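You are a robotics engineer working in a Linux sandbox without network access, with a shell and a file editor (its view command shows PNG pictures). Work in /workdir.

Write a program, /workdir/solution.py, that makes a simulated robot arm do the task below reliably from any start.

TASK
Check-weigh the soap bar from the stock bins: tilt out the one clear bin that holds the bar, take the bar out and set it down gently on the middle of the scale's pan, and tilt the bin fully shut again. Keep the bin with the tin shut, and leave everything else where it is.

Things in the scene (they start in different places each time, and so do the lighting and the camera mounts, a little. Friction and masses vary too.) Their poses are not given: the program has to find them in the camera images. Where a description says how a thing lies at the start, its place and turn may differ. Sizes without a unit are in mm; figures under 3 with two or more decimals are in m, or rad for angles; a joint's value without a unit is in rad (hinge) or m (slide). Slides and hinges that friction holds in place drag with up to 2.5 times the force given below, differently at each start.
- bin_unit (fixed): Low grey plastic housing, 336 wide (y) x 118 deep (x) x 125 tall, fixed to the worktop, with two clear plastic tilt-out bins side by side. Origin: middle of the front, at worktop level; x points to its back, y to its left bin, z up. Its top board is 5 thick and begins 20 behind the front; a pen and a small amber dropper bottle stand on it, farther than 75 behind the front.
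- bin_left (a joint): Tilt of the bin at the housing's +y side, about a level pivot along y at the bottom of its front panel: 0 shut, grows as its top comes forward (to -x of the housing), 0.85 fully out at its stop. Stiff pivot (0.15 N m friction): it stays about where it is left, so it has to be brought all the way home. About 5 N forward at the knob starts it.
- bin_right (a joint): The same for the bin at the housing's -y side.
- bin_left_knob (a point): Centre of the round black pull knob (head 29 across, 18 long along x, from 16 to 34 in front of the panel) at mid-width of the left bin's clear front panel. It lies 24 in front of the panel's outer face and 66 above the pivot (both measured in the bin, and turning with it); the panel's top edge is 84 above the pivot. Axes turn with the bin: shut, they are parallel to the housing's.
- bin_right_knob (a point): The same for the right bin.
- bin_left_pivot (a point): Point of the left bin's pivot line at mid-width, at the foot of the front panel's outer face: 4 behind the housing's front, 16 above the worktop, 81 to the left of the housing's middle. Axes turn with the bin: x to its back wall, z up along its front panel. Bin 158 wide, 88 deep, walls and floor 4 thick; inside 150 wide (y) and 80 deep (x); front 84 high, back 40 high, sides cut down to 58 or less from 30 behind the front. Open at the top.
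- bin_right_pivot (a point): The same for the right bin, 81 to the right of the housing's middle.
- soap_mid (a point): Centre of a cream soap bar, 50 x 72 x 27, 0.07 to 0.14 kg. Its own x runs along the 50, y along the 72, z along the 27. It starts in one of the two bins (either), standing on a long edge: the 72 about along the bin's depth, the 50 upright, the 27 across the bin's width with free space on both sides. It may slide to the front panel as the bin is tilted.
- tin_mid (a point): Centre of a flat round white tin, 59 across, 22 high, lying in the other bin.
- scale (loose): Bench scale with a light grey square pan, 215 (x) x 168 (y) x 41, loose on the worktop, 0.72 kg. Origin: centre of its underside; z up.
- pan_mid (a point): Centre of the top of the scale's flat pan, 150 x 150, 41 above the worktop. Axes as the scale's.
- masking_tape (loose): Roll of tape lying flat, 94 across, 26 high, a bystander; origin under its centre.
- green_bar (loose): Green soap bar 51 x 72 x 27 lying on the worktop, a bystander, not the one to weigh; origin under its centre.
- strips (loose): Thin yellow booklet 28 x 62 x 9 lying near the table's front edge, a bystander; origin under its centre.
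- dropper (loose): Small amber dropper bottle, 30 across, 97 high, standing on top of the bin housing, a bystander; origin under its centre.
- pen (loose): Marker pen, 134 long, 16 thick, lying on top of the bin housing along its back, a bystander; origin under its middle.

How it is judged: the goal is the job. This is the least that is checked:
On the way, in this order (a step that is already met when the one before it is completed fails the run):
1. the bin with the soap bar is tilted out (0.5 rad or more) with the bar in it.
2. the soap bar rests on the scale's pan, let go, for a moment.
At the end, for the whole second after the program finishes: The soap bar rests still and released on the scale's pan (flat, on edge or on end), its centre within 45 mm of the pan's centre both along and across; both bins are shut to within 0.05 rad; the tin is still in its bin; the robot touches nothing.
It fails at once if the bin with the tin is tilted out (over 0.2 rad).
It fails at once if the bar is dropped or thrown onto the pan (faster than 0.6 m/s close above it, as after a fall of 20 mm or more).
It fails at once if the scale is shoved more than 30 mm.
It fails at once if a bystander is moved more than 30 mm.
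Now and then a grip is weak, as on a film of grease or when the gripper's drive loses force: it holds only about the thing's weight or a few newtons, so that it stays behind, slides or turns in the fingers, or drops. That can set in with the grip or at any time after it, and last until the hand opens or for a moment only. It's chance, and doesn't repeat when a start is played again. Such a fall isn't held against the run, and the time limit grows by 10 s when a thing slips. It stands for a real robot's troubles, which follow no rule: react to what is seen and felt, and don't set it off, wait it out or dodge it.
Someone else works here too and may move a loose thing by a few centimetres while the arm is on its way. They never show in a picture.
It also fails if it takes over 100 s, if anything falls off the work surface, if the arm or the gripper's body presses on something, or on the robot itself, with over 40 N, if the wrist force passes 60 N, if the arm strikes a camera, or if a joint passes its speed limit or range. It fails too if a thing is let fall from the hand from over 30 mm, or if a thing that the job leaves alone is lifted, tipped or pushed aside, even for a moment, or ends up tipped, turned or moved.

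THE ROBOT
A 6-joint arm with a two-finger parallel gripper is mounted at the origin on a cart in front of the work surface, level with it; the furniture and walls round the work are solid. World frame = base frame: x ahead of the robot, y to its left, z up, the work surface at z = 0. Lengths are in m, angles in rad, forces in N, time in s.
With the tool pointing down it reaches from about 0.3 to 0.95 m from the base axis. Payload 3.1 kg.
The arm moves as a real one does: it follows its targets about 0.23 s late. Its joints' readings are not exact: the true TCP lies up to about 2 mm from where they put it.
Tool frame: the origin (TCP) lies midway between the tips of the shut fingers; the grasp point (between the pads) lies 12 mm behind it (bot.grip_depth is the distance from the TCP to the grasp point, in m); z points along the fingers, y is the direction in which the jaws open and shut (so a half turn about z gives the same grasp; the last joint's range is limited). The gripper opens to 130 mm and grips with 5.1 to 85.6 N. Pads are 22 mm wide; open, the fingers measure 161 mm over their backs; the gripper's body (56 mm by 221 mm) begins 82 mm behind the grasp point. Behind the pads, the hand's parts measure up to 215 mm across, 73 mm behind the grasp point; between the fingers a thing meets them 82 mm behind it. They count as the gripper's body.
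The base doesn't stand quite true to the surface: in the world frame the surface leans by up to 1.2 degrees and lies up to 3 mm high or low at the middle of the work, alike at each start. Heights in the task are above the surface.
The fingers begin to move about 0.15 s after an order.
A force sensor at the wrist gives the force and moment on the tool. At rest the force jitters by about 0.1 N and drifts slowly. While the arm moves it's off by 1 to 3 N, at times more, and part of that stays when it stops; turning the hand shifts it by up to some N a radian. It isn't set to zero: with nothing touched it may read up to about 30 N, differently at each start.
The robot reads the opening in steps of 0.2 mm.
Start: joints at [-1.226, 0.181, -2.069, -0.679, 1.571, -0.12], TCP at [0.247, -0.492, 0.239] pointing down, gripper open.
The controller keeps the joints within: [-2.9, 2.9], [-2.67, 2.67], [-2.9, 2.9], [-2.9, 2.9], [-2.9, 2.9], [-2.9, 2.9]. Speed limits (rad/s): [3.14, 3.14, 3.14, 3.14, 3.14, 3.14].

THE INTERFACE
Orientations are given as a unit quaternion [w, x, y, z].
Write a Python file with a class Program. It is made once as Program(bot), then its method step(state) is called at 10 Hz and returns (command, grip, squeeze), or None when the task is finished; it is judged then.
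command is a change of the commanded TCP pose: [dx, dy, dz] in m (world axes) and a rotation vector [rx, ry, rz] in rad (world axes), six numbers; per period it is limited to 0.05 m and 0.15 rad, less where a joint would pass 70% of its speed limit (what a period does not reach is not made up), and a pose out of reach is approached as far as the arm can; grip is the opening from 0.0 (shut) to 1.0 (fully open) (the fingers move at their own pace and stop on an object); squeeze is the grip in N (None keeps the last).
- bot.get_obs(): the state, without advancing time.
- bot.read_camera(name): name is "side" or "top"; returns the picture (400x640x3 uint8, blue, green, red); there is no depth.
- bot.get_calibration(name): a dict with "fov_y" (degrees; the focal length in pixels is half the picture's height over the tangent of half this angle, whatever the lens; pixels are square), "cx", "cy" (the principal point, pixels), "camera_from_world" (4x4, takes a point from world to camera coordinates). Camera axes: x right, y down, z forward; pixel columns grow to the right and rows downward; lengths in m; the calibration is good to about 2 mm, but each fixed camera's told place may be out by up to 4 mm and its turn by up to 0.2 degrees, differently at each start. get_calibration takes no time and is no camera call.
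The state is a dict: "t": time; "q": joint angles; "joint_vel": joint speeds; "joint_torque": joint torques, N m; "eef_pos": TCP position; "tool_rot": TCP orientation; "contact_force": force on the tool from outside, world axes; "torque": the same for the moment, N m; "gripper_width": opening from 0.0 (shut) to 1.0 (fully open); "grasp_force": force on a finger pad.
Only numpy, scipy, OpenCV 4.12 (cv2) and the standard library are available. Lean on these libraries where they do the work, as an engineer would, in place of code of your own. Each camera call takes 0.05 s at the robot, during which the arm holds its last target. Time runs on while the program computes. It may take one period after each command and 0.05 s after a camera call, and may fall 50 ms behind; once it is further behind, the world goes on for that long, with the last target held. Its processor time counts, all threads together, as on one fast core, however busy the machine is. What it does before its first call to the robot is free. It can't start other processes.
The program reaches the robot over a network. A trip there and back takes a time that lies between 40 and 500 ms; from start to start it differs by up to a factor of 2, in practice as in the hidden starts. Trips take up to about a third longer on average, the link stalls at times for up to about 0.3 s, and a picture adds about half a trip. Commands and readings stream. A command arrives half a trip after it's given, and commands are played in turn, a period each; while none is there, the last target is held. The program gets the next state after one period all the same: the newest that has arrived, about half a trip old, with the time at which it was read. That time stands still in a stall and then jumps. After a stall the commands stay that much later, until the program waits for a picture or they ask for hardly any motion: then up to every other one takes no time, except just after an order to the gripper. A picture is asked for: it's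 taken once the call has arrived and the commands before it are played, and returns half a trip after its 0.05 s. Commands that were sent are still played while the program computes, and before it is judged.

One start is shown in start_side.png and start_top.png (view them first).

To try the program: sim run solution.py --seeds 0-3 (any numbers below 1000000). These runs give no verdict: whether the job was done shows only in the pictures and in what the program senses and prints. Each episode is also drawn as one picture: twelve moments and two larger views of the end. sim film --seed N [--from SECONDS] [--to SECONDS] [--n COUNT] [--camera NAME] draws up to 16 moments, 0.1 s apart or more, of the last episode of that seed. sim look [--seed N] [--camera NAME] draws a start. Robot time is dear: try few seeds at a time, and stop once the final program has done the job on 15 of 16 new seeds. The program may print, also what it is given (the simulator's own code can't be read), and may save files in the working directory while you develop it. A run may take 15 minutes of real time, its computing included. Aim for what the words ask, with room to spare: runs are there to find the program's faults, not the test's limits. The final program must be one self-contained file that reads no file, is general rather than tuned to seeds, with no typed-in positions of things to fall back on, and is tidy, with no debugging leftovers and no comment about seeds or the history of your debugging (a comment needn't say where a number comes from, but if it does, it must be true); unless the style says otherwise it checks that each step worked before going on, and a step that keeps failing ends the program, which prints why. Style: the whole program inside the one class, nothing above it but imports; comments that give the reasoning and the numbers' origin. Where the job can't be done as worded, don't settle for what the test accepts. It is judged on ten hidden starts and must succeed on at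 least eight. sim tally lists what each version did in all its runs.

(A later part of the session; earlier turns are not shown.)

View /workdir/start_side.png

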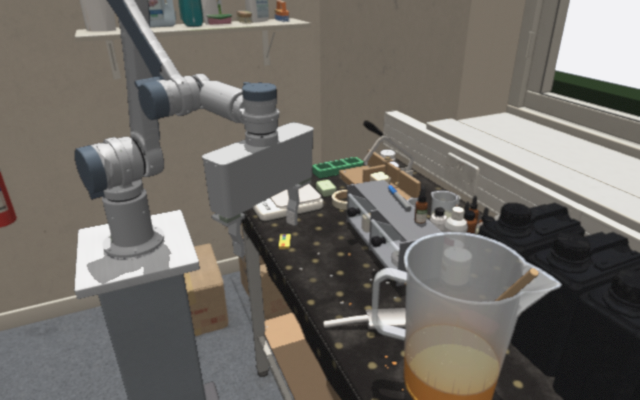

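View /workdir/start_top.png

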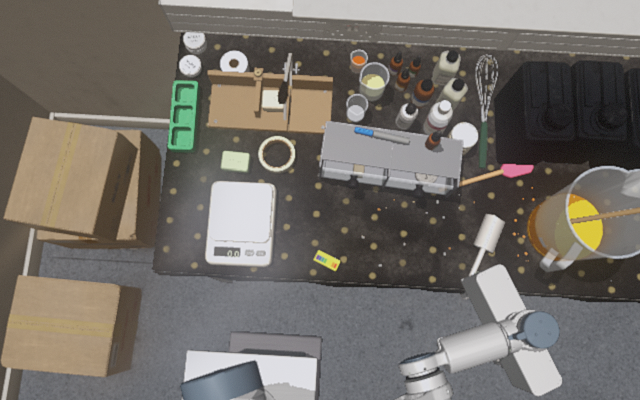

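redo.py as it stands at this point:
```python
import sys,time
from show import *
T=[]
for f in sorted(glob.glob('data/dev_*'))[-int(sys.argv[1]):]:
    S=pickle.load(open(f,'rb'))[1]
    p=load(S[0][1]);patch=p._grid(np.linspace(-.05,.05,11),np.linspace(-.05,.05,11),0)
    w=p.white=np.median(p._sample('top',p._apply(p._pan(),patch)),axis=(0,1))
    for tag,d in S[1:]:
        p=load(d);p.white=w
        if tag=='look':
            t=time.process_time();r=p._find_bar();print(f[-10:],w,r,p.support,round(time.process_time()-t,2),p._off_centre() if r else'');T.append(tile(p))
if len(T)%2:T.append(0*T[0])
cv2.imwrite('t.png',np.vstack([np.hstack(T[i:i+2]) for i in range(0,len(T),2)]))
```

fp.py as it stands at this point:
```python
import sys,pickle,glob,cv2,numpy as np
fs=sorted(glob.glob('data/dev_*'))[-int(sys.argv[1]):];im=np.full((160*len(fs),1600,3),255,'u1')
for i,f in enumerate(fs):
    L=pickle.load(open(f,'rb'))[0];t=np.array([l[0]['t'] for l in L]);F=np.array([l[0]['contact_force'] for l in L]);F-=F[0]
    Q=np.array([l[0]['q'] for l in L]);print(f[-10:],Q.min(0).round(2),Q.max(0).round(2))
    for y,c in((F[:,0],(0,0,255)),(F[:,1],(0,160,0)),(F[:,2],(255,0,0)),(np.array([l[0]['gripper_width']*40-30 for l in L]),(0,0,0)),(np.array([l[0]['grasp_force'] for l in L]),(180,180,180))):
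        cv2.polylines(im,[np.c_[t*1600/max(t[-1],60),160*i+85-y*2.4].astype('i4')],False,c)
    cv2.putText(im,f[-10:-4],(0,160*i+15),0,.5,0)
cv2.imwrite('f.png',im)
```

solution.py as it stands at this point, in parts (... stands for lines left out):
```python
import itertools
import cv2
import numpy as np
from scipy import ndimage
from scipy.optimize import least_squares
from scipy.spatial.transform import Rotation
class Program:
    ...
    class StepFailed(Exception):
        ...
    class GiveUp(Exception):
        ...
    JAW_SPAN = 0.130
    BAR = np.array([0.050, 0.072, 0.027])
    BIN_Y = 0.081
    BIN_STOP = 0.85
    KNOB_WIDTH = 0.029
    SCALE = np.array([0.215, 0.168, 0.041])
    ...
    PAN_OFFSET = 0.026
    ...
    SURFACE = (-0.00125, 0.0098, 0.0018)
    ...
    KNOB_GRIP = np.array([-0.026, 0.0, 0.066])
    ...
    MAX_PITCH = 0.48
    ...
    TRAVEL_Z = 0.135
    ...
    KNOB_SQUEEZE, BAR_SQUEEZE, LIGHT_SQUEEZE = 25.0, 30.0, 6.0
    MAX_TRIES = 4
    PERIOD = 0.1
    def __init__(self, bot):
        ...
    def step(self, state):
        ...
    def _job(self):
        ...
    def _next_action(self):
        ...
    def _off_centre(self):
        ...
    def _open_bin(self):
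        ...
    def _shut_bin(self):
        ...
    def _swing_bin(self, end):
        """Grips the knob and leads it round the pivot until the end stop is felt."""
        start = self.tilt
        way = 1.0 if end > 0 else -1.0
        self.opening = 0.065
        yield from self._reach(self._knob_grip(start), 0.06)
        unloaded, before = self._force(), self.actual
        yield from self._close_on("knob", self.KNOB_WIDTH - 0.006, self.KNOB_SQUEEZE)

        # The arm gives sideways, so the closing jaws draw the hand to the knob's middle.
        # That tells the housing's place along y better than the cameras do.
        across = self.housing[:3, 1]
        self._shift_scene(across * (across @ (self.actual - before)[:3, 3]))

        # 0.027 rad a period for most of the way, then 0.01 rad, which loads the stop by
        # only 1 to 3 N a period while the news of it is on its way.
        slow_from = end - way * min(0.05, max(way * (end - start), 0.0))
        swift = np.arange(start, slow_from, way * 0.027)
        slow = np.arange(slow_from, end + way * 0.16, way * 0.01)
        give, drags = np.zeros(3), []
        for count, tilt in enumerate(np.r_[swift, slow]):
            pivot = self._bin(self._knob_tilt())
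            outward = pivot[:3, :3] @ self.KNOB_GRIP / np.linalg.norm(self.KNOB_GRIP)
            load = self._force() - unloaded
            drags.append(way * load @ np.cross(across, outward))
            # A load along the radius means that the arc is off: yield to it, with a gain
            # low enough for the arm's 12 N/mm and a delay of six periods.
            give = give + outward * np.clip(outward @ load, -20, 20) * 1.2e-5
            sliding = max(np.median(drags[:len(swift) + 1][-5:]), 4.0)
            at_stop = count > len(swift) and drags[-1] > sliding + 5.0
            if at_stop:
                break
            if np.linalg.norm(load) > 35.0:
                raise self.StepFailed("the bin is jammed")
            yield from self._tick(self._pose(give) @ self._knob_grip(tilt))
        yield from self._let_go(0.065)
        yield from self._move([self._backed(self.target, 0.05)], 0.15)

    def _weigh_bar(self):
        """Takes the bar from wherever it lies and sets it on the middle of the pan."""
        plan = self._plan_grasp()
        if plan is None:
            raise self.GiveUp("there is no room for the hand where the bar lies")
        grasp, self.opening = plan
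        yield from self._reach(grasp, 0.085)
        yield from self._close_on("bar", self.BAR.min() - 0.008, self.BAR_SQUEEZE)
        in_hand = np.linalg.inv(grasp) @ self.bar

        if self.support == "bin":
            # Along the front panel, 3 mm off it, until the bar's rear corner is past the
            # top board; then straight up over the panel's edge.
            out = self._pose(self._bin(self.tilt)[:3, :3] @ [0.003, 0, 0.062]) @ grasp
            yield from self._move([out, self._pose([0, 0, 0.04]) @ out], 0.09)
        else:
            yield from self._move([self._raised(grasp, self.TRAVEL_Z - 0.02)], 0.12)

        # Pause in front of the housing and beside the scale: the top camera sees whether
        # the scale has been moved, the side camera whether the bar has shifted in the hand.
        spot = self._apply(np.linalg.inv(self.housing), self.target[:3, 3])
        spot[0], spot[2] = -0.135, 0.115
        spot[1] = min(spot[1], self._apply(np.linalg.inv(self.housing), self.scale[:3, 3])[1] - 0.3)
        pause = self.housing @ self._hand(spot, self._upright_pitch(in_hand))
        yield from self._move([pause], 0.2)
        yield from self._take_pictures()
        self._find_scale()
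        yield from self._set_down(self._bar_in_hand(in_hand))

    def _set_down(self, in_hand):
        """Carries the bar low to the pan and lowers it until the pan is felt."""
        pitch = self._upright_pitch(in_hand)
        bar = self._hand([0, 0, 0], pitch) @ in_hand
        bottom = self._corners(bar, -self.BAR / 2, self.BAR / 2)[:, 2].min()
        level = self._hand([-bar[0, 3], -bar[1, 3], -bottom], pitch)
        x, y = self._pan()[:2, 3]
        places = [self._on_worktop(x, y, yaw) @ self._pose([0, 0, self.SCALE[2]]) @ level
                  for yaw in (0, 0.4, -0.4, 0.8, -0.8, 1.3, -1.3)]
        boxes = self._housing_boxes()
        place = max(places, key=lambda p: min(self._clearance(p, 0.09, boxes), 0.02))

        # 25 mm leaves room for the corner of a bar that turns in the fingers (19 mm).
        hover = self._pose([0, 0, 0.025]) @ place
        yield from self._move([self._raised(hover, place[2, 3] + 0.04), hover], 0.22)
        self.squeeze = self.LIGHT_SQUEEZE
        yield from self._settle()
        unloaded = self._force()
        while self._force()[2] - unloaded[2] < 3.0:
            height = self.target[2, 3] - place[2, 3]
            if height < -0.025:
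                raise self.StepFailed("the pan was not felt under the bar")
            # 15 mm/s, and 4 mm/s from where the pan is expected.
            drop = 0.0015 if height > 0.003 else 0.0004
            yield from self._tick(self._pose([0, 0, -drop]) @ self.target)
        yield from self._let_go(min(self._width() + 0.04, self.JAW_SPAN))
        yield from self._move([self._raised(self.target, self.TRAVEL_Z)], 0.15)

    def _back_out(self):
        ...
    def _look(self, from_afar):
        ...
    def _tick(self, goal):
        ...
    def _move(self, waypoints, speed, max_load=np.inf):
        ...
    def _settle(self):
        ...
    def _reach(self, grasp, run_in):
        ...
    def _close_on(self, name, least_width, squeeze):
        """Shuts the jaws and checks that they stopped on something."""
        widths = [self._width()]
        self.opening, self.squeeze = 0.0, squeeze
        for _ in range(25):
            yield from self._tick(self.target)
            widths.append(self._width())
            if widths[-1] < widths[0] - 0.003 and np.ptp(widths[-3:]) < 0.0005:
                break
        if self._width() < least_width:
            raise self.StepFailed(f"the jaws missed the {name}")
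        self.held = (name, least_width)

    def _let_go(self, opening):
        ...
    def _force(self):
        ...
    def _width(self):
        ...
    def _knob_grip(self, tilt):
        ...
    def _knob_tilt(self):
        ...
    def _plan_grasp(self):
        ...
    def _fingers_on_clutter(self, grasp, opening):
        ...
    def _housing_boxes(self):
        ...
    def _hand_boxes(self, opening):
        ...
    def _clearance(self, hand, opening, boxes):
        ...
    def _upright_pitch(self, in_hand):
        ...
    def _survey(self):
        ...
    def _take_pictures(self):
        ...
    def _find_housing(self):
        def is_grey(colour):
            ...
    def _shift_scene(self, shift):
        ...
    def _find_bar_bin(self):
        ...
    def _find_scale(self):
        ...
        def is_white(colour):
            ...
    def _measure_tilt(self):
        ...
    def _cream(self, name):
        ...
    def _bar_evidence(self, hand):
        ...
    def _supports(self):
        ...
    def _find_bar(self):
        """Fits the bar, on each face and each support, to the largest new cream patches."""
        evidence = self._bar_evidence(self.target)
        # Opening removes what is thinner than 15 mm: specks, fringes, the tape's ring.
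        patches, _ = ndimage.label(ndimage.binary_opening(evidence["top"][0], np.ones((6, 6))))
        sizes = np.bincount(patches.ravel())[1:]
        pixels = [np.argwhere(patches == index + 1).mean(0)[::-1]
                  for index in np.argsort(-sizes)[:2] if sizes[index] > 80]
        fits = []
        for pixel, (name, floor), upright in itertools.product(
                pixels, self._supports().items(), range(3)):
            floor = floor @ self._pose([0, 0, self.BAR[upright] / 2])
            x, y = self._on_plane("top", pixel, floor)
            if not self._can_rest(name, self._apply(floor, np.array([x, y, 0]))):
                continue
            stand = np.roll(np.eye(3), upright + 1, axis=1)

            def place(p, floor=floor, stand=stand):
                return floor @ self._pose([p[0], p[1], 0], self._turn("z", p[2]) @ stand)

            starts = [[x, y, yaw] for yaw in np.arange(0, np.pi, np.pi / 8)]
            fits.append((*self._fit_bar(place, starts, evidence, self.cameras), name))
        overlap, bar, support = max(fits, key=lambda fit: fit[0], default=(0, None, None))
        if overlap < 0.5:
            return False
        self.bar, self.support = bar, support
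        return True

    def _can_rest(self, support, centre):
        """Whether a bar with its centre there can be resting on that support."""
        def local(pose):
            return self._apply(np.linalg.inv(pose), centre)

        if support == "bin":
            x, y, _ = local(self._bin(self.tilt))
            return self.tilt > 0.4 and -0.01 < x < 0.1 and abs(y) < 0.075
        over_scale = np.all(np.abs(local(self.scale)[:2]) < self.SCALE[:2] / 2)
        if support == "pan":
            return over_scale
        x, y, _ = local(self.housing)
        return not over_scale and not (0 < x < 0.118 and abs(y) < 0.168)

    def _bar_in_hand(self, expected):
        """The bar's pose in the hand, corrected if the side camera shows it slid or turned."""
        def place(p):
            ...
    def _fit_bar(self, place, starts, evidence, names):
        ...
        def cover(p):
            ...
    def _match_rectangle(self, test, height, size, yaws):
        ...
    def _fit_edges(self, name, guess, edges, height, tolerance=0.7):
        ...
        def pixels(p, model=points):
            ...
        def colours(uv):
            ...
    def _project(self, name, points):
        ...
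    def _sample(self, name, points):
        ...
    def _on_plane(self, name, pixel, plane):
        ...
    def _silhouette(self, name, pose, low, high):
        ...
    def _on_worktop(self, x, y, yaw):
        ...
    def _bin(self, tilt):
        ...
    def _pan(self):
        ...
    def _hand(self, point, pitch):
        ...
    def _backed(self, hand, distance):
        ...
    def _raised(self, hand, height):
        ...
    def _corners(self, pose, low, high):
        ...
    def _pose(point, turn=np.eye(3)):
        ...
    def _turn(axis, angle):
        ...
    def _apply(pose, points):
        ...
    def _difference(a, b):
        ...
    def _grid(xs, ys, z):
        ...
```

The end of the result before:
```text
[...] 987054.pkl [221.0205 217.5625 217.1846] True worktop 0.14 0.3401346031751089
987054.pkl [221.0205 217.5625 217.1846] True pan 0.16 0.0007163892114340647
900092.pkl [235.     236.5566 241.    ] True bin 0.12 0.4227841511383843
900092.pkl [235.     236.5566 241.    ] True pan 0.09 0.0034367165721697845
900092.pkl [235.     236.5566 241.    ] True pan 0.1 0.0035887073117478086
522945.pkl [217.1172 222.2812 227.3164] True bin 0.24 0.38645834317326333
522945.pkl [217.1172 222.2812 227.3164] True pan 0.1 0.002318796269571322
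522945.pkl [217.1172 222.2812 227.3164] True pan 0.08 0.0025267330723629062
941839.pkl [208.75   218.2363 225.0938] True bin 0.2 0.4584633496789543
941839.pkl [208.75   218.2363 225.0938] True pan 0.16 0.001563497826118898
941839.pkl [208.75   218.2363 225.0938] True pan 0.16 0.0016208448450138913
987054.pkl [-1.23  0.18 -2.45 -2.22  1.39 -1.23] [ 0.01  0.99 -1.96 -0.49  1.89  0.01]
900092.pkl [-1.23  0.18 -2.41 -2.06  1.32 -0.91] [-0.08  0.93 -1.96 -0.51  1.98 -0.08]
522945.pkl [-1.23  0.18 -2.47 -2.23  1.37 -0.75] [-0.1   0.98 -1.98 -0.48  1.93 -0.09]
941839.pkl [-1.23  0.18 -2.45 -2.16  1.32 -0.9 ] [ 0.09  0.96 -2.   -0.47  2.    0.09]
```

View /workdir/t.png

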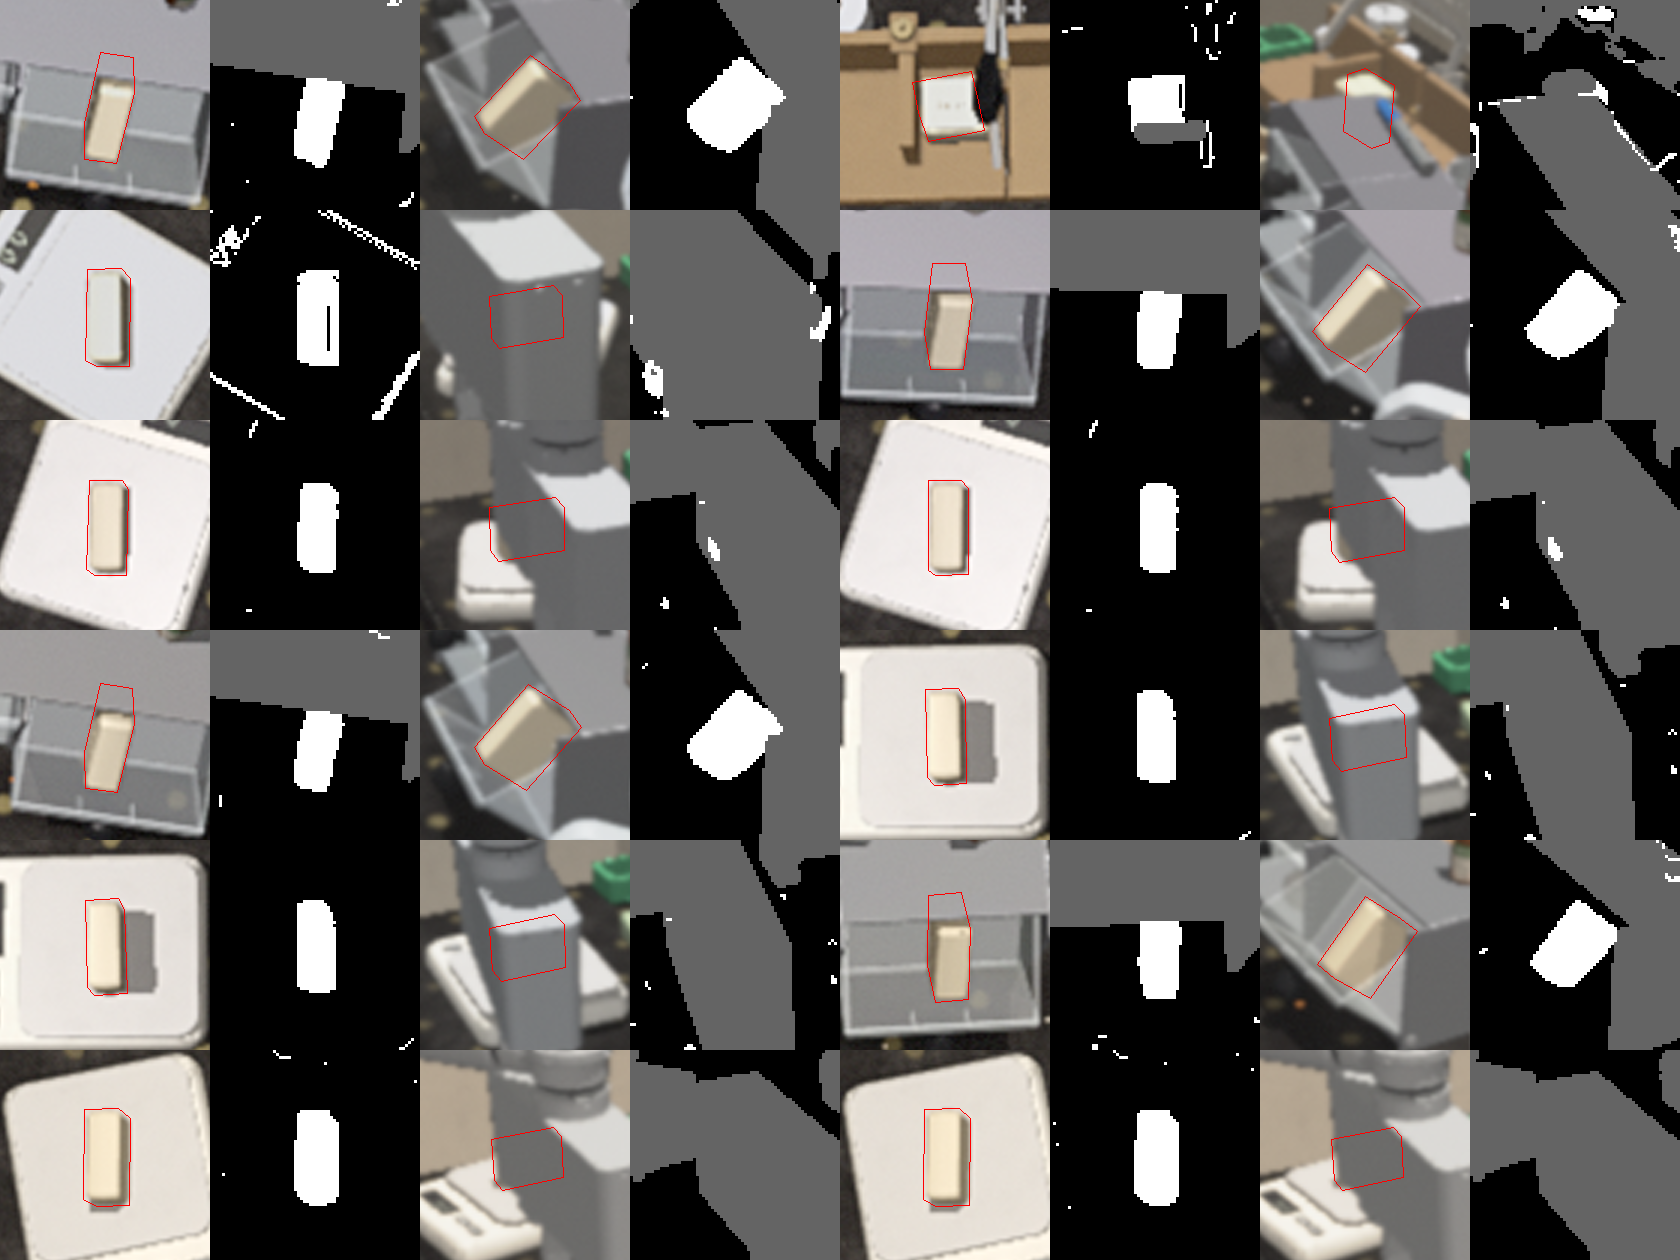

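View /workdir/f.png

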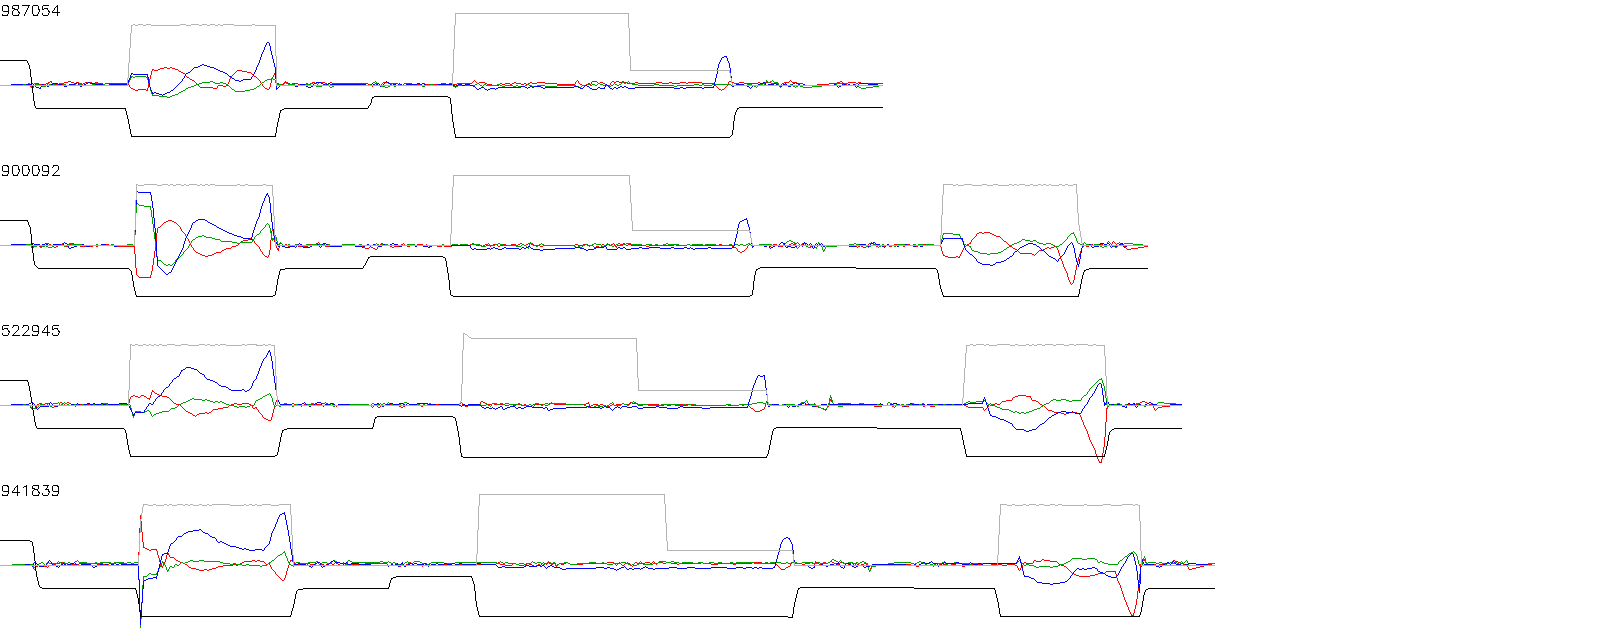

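```bash
cd /workdir; python3 - <<'E'
s=open('solution.py').read()
def rep(a,b):
    global s
    assert s.count(a)==1,a
    s=s.replace(a,b)
rep('''        sizes = np.bincount(patches.ravel())[1:]
        pixels = [np.argwhere(patches == index + 1).mean(0)[::-1]
                  for index in np.argsort(-sizes)[:2] if sizes[index] > 80]
''','''        broad = np.flatnonzero(np.bincount(patches.ravel())[1:] > 80) + 1
        pixels = [np.argwhere(patches == index).mean(0)[::-1] for index in broad]
''')
rep("to the largest new cream patches","to the new cream patches")
rep('''        x, y, _ = local(self.housing)
        return not over_scale and not (0 < x < 0.118 and abs(y) < 0.168)
''','''        x, y, _ = local(self.housing)
        in_housing = x > 0 and abs(y) < 0.168
        # The bar is carried in front of the housing, so it cannot land far behind it.
        behind = centre[0] > max(self.housing[0, 3], self.scale[0, 3]) + 0.08
        return not (over_scale or in_housing or behind)
''')
a=s.index("        unloaded, before = self._force(), self.actual");b=s.index("        # 0.027 rad a period")
s=s[:a]+'''        unloaded = self._force()
        yield from self._take_knob(start, unloaded)

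'''+s[b:]
rep('''    def _weigh_bar(self):''','''    def _take_knob(self, tilt, unloaded):
        """Pinches the knob lightly, centres the hand on it, and only then grips it firmly."""
        across, before = self.housing[:3, 1], self.actual
        yield from self._close_on("knob", self.KNOB_WIDTH - 0.006, self.LIGHT_SQUEEZE)
        # Off centre, one finger lands first: the arm gives a little, and the jaws stop short
        # by twice the rest. That places the housing along y better than the cameras do.
        given = across @ (self.actual - before)[:3, 3]
        rest = max(self._width() - self.KNOB_WIDTH, 0) / 2
        self._shift_scene(across * (given + rest * np.sign(across @ (self._force() - unloaded))))
        yield from self._move([self._knob_grip(tilt)], 0.02)
        yield from self._tick(self.target)
        self.squeeze = self.KNOB_SQUEEZE

    def _weigh_bar(self):''')
rep('''        widths = [self._width()]
        self.opening, self.squeeze = 0.0, squeeze
        for _ in range(25):
            yield from self._tick(self.target)
            widths.append(self._width())
            if widths[-1] < widths[0] - 0.003 and np.ptp(widths[-3:]) < 0.0005:
                break
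''','''        readings = {self.state["t"]: self._width()}  # by time, as a stalled link repeats them
        self.opening, self.squeeze = 0.0, squeeze
        for _ in range(25):
            yield from self._tick(self.target)
            readings[self.state["t"]] = self._width()
            widths = list(readings.values())
            if widths[-1] < widths[0] - 0.003 and np.ptp(widths[-3:]) < 0.0005:
                break
''')
open('solution.py','w').write(s)
E
python3 redo.py 4 | head -3; sim run dev.py --seeds 4-11;python3 fp.py 8
```

View /workdir/f.png

```text
987054.pkl [221.0205 217.5625 217.1846] True bin 0.23 0.44129810122349167
987054.pkl [221.0205 217.5625 217.1846] True pan 0.14 0.0008136111872867873
987054.pkl [221.0205 217.5625 217.1846] True pan 0.12 0.0007163892114340647
seed 4: stopped at 5.58 s: the program stopped with an error, or used up its computing time (5.58 s, 0.12 s of it while the program computed)
  peaks (forces smoothed over 0.04 s; joint_speed as a share of its limit): {'wrist_N': 4.64, 'joint_speed': 0.14}
  printed:
    Traceback (most recent call last):
      File "/workdir/dev.py", line 9, in step
        try: c=super().step(st)
               ~~~~~~~~~~~~^^^^
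      File "/workdir/solution.py", line 71, in step
        goal = next(self.job)
      File "/workdir/solution.py", line 94, in _job
        yield from action()
      File "/workdir/solution.py", line 122, in _open_bin
        yield from self._swing_bin(self.BIN_STOP)
      File "/workdir/solution.py", line 146, in _swing_bin
        drags.append(way * load @ np.cross(across, outward))
                                           ^^^^^^
    NameError: name 'across' is not defined
    side -1 pan [0.461 0.073]
       shift 0.7
    /workdir/data/dev_1799215200931139022.pkl
seed 5: stopped at 5.94 s: the program stopped with an error, or used up its computing time (5.94 s, 0.09 s of it while the program computed)
  peaks (forces smoothed over 0.04 s; joint_speed as a share of its limit): {'wrist_N': 2.48, 'joint_speed': 0.18}
  printed:
    Traceback (most recent call last):
      File "/workdir/dev.py", line 9, in step
        try: c=super().step(st)
               ~~~~~~~~~~~~^^^^
      File "/workdir/solution.py", line 71, in step
        goal = next(self.job)
      File "/workdir/solution.py", line 94, in _job
        yield from action()
      File "/workdir/solution.py", line 122, in _open_bin
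        yield from self._swing_bin(self.BIN_STOP)
      File "/workdir/solution.py", line 146, in _swing_bin
        drags.append(way * load @ np.cross(across, outward))
                                           ^^^^^^
    NameError: name 'across' is not defined
    side 1 pan [0.483 0.1  ]
       shift -0.2
    /workdir/data/dev_1799215199551828457.pkl
seed 6: stopped at 5.72 s: the program stopped with an error, or used up its computing time (5.72 s, 0.14 s of it while the program computed)
  peaks (forces smoothed over 0.04 s; joint_speed as a share of its limit): {'wrist_N': 4.67, 'joint_speed': 0.18}
  printed:
    Traceback (most recent call last):
      File "/workdir/dev.py", line 9, in step
        try: c=super().step(st)
               ~~~~~~~~~~~~^^^^
      File "/workdir/solution.py", line 71, in step
        goal = next(self.job)
      File "/workdir/solution.py", line 94, in _job
        yield from action()
      File "/workdir/solution.py", line 122, in _open_bin
        yield from self._swing_bin(self.BIN_STOP)
      File "/workdir/solution.py", line 146, in _swing_bin
        drags.append(way * load @ np.cross(across, outward))
                                           ^^^^^^
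    NameError: name 'across' is not defined
    side 1 pan [0.472 0.098]
       shift 1.0
    /workdir/data/dev_1799215198420178355.pkl
seed 7: stopped at 5.53 s: the program stopped with an error, or used up its computing time (5.53 s, 0.14 s of it while the program computed)
  peaks (forces smoothed over 0.04 s; joint_speed as a share of its limit): {'wrist_N': 4.91, 'joint_speed': 0.18}
  printed:
    Traceback (most recent call last):
      File "/workdir/dev.py", line 9, in step
        try: c=super().step(st)
               ~~~~~~~~~~~~^^^^
      File "/workdir/solution.py", line 71, in step
        goal = next(self.job)
      File "/workdir/solution.py", line 94, in _job
        yield from action()
      File "/workdir/solution.py", line 122, in _open_bin
        yield from self._swing_bin(self.BIN_STOP)
      File "/workdir/solution.py", line 146, in _swing_bin
        drags.append(way * load @ np.cross(across, outward))
                                           ^^^^^^
    NameError: name 'across' is not defined
    side -1 pan [0.471 0.122]
       shift -1.5
    /workdir/data/dev_1799215200416691470.pkl
seed 8: stopped at 5.61 s: the program stopped with an error, or used up its computing time (5.61 s, 0.09 s of it while the program computed)
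  peaks (forces smoothed over 0.04 s; joint_speed as a share of its limit): {'wrist_N': 6.29, 'joint_speed': 0.18}
  printed:
    Traceback (most recent call last):
      File "/workdir/dev.py", line 9, in step
        try: c=super().step(st)
               ~~~~~~~~~~~~^^^^
      File "/workdir/solution.py", line 71, in step
        goal = next(self.job)
      File "/workdir/solution.py", line 94, in _job
        yield from action()
      File "/workdir/solution.py", line 122, in _open_bin
        yield from self._swing_bin(self.BIN_STOP)
      File "/workdir/solution.py", line 146, in _swing_bin
        drags.append(way * load @ np.cross(across, outward))
                                           ^^^^^^
    NameError: name 'across' is not defined
    side 1 pan [0.472 0.103]
       shift 1.3
    /workdir/data/dev_1799215209193205581.pkl
seed 9: stopped at 5.96 s: the program stopped with an error, or used up its computing time (5.96 s, 0.16 s of it while the program computed)
  peaks (forces smoothed over 0.04 s; joint_speed as a share of its limit): {'wrist_N': 8.98, 'joint_speed': 0.25}
  printed:
    Traceback (most recent call last):
      File "/workdir/dev.py", line 9, in step
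        try: c=super().step(st)
               ~~~~~~~~~~~~^^^^
      File "/workdir/solution.py", line 71, in step
        goal = next(self.job)
      File "/workdir/solution.py", line 94, in _job
        yield from action()
      File "/workdir/solution.py", line 122, in _open_bin
        yield from self._swing_bin(self.BIN_STOP)
      File "/workdir/solution.py", line 146, in _swing_bin
        drags.append(way * load @ np.cross(across, outward))
                                           ^^^^^^
    NameError: name 'across' is not defined
    side 1 pan [0.489 0.076]
       shift -3.1
    /workdir/data/dev_1799215214629326846.pkl
seed 10: stopped at 5.88 s: the program stopped with an error, or used up its computing time (5.88 s, 0.17 s of it while the program computed)
  peaks (forces smoothed over 0.04 s; joint_speed as a share of its limit): {'wrist_N': 7.47, 'joint_speed': 0.24}
  printed:
    Traceback (most recent call last):
      File "/workdir/dev.py", line 9, in step
        try: c=super().step(st)
               ~~~~~~~~~~~~^^^^
      File "/workdir/solution.py", line 71, in step
        goal = next(self.job)
      File "/workdir/solution.py", line 94, in _job
        yield from action()
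      File "/workdir/solution.py", line 122, in _open_bin
        yield from self._swing_bin(self.BIN_STOP)
      File "/workdir/solution.py", line 146, in _swing_bin
        drags.append(way * load @ np.cross(across, outward))
                                           ^^^^^^
    NameError: name 'across' is not defined
    side -1 pan [0.464 0.02 ]
       shift -2.2
    /workdir/data/dev_1799215213611216495.pkl
seed 11: stopped at 5.86 s: the program stopped with an error, or used up its computing time (5.86 s, 0.1 s of it while the program computed)
  peaks (forces smoothed over 0.04 s; joint_speed as a share of its limit): {'wrist_N': 8.14, 'joint_speed': 0.18}
  printed:
    Traceback (most recent call last):
      File "/workdir/dev.py", line 9, in step
        try: c=super().step(st)
               ~~~~~~~~~~~~^^^^
      File "/workdir/solution.py", line 71, in step
        goal = next(self.job)
      File "/workdir/solution.py", line 94, in _job
        yield from action()
      File "/workdir/solution.py", line 122, in _open_bin
        yield from self._swing_bin(self.BIN_STOP)
      File "/workdir/solution.py", line 146, in _swing_bin
        drags.append(way * load @ np.cross(across, outward))
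                                           ^^^^^^
    NameError: name 'across' is not defined
    side 1 pan [0.451 0.043]
       shift 2.1
    /workdir/data/dev_1799215212579282925.pkl
seed 4 drawn, picture: /workdir/pics/film_30_4.png
seed 5 drawn, picture: /workdir/pics/film_30_5.png
seed 6 drawn, picture: /workdir/pics/film_30_6.png
seed 7 drawn, picture: /workdir/pics/film_30_7.png
seed 8 drawn, picture: /workdir/pics/film_30_8.png
seed 9 drawn, picture: /workdir/pics/film_30_9.png
seed 10 drawn, picture: /workdir/pics/film_30_10.png
seed 11 drawn, picture: /workdir/pics/film_30_11.png
8 run
178355.pkl [-1.23  0.18 -2.2  -1.17  1.57 -0.37] [-0.48  0.57 -2.07 -0.68  1.58 -0.12]
828457.pkl [-1.23  0.17 -2.22 -1.17  1.57 -0.27] [-0.4   0.56 -2.07 -0.68  1.58 -0.12]
691470.pkl [-1.23  0.18 -2.12 -1.11  1.57 -0.5 ] [-0.65  0.6  -2.03 -0.68  1.58 -0.12]
139022.pkl [-1.23  0.18 -2.09 -1.06  1.57 -0.5 ] [-0.68  0.63 -1.96 -0.68  1.58 -0.12]
205581.pkl [-1.23  0.16 -2.27 -1.23  1.57 -0.4 ] [-0.4   0.53 -2.07 -0.68  1.58 -0.12]
282925.pkl [-1.23  0.18 -2.23 -1.2   1.57 -0.28] [-0.47  0.55 -2.07 -0.68  1.58 -0.12]
216495.pkl [-1.23  0.18 -2.08 -1.03  1.57 -0.54] [-0.71  0.65 -1.91 -0.68  1.58 -0.12]
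326846.pkl [-1.23  0.18 -2.19 -1.16  1.57 -0.47] [-0.48  0.57 -2.07 -0.68  1.58 -0.12]
```

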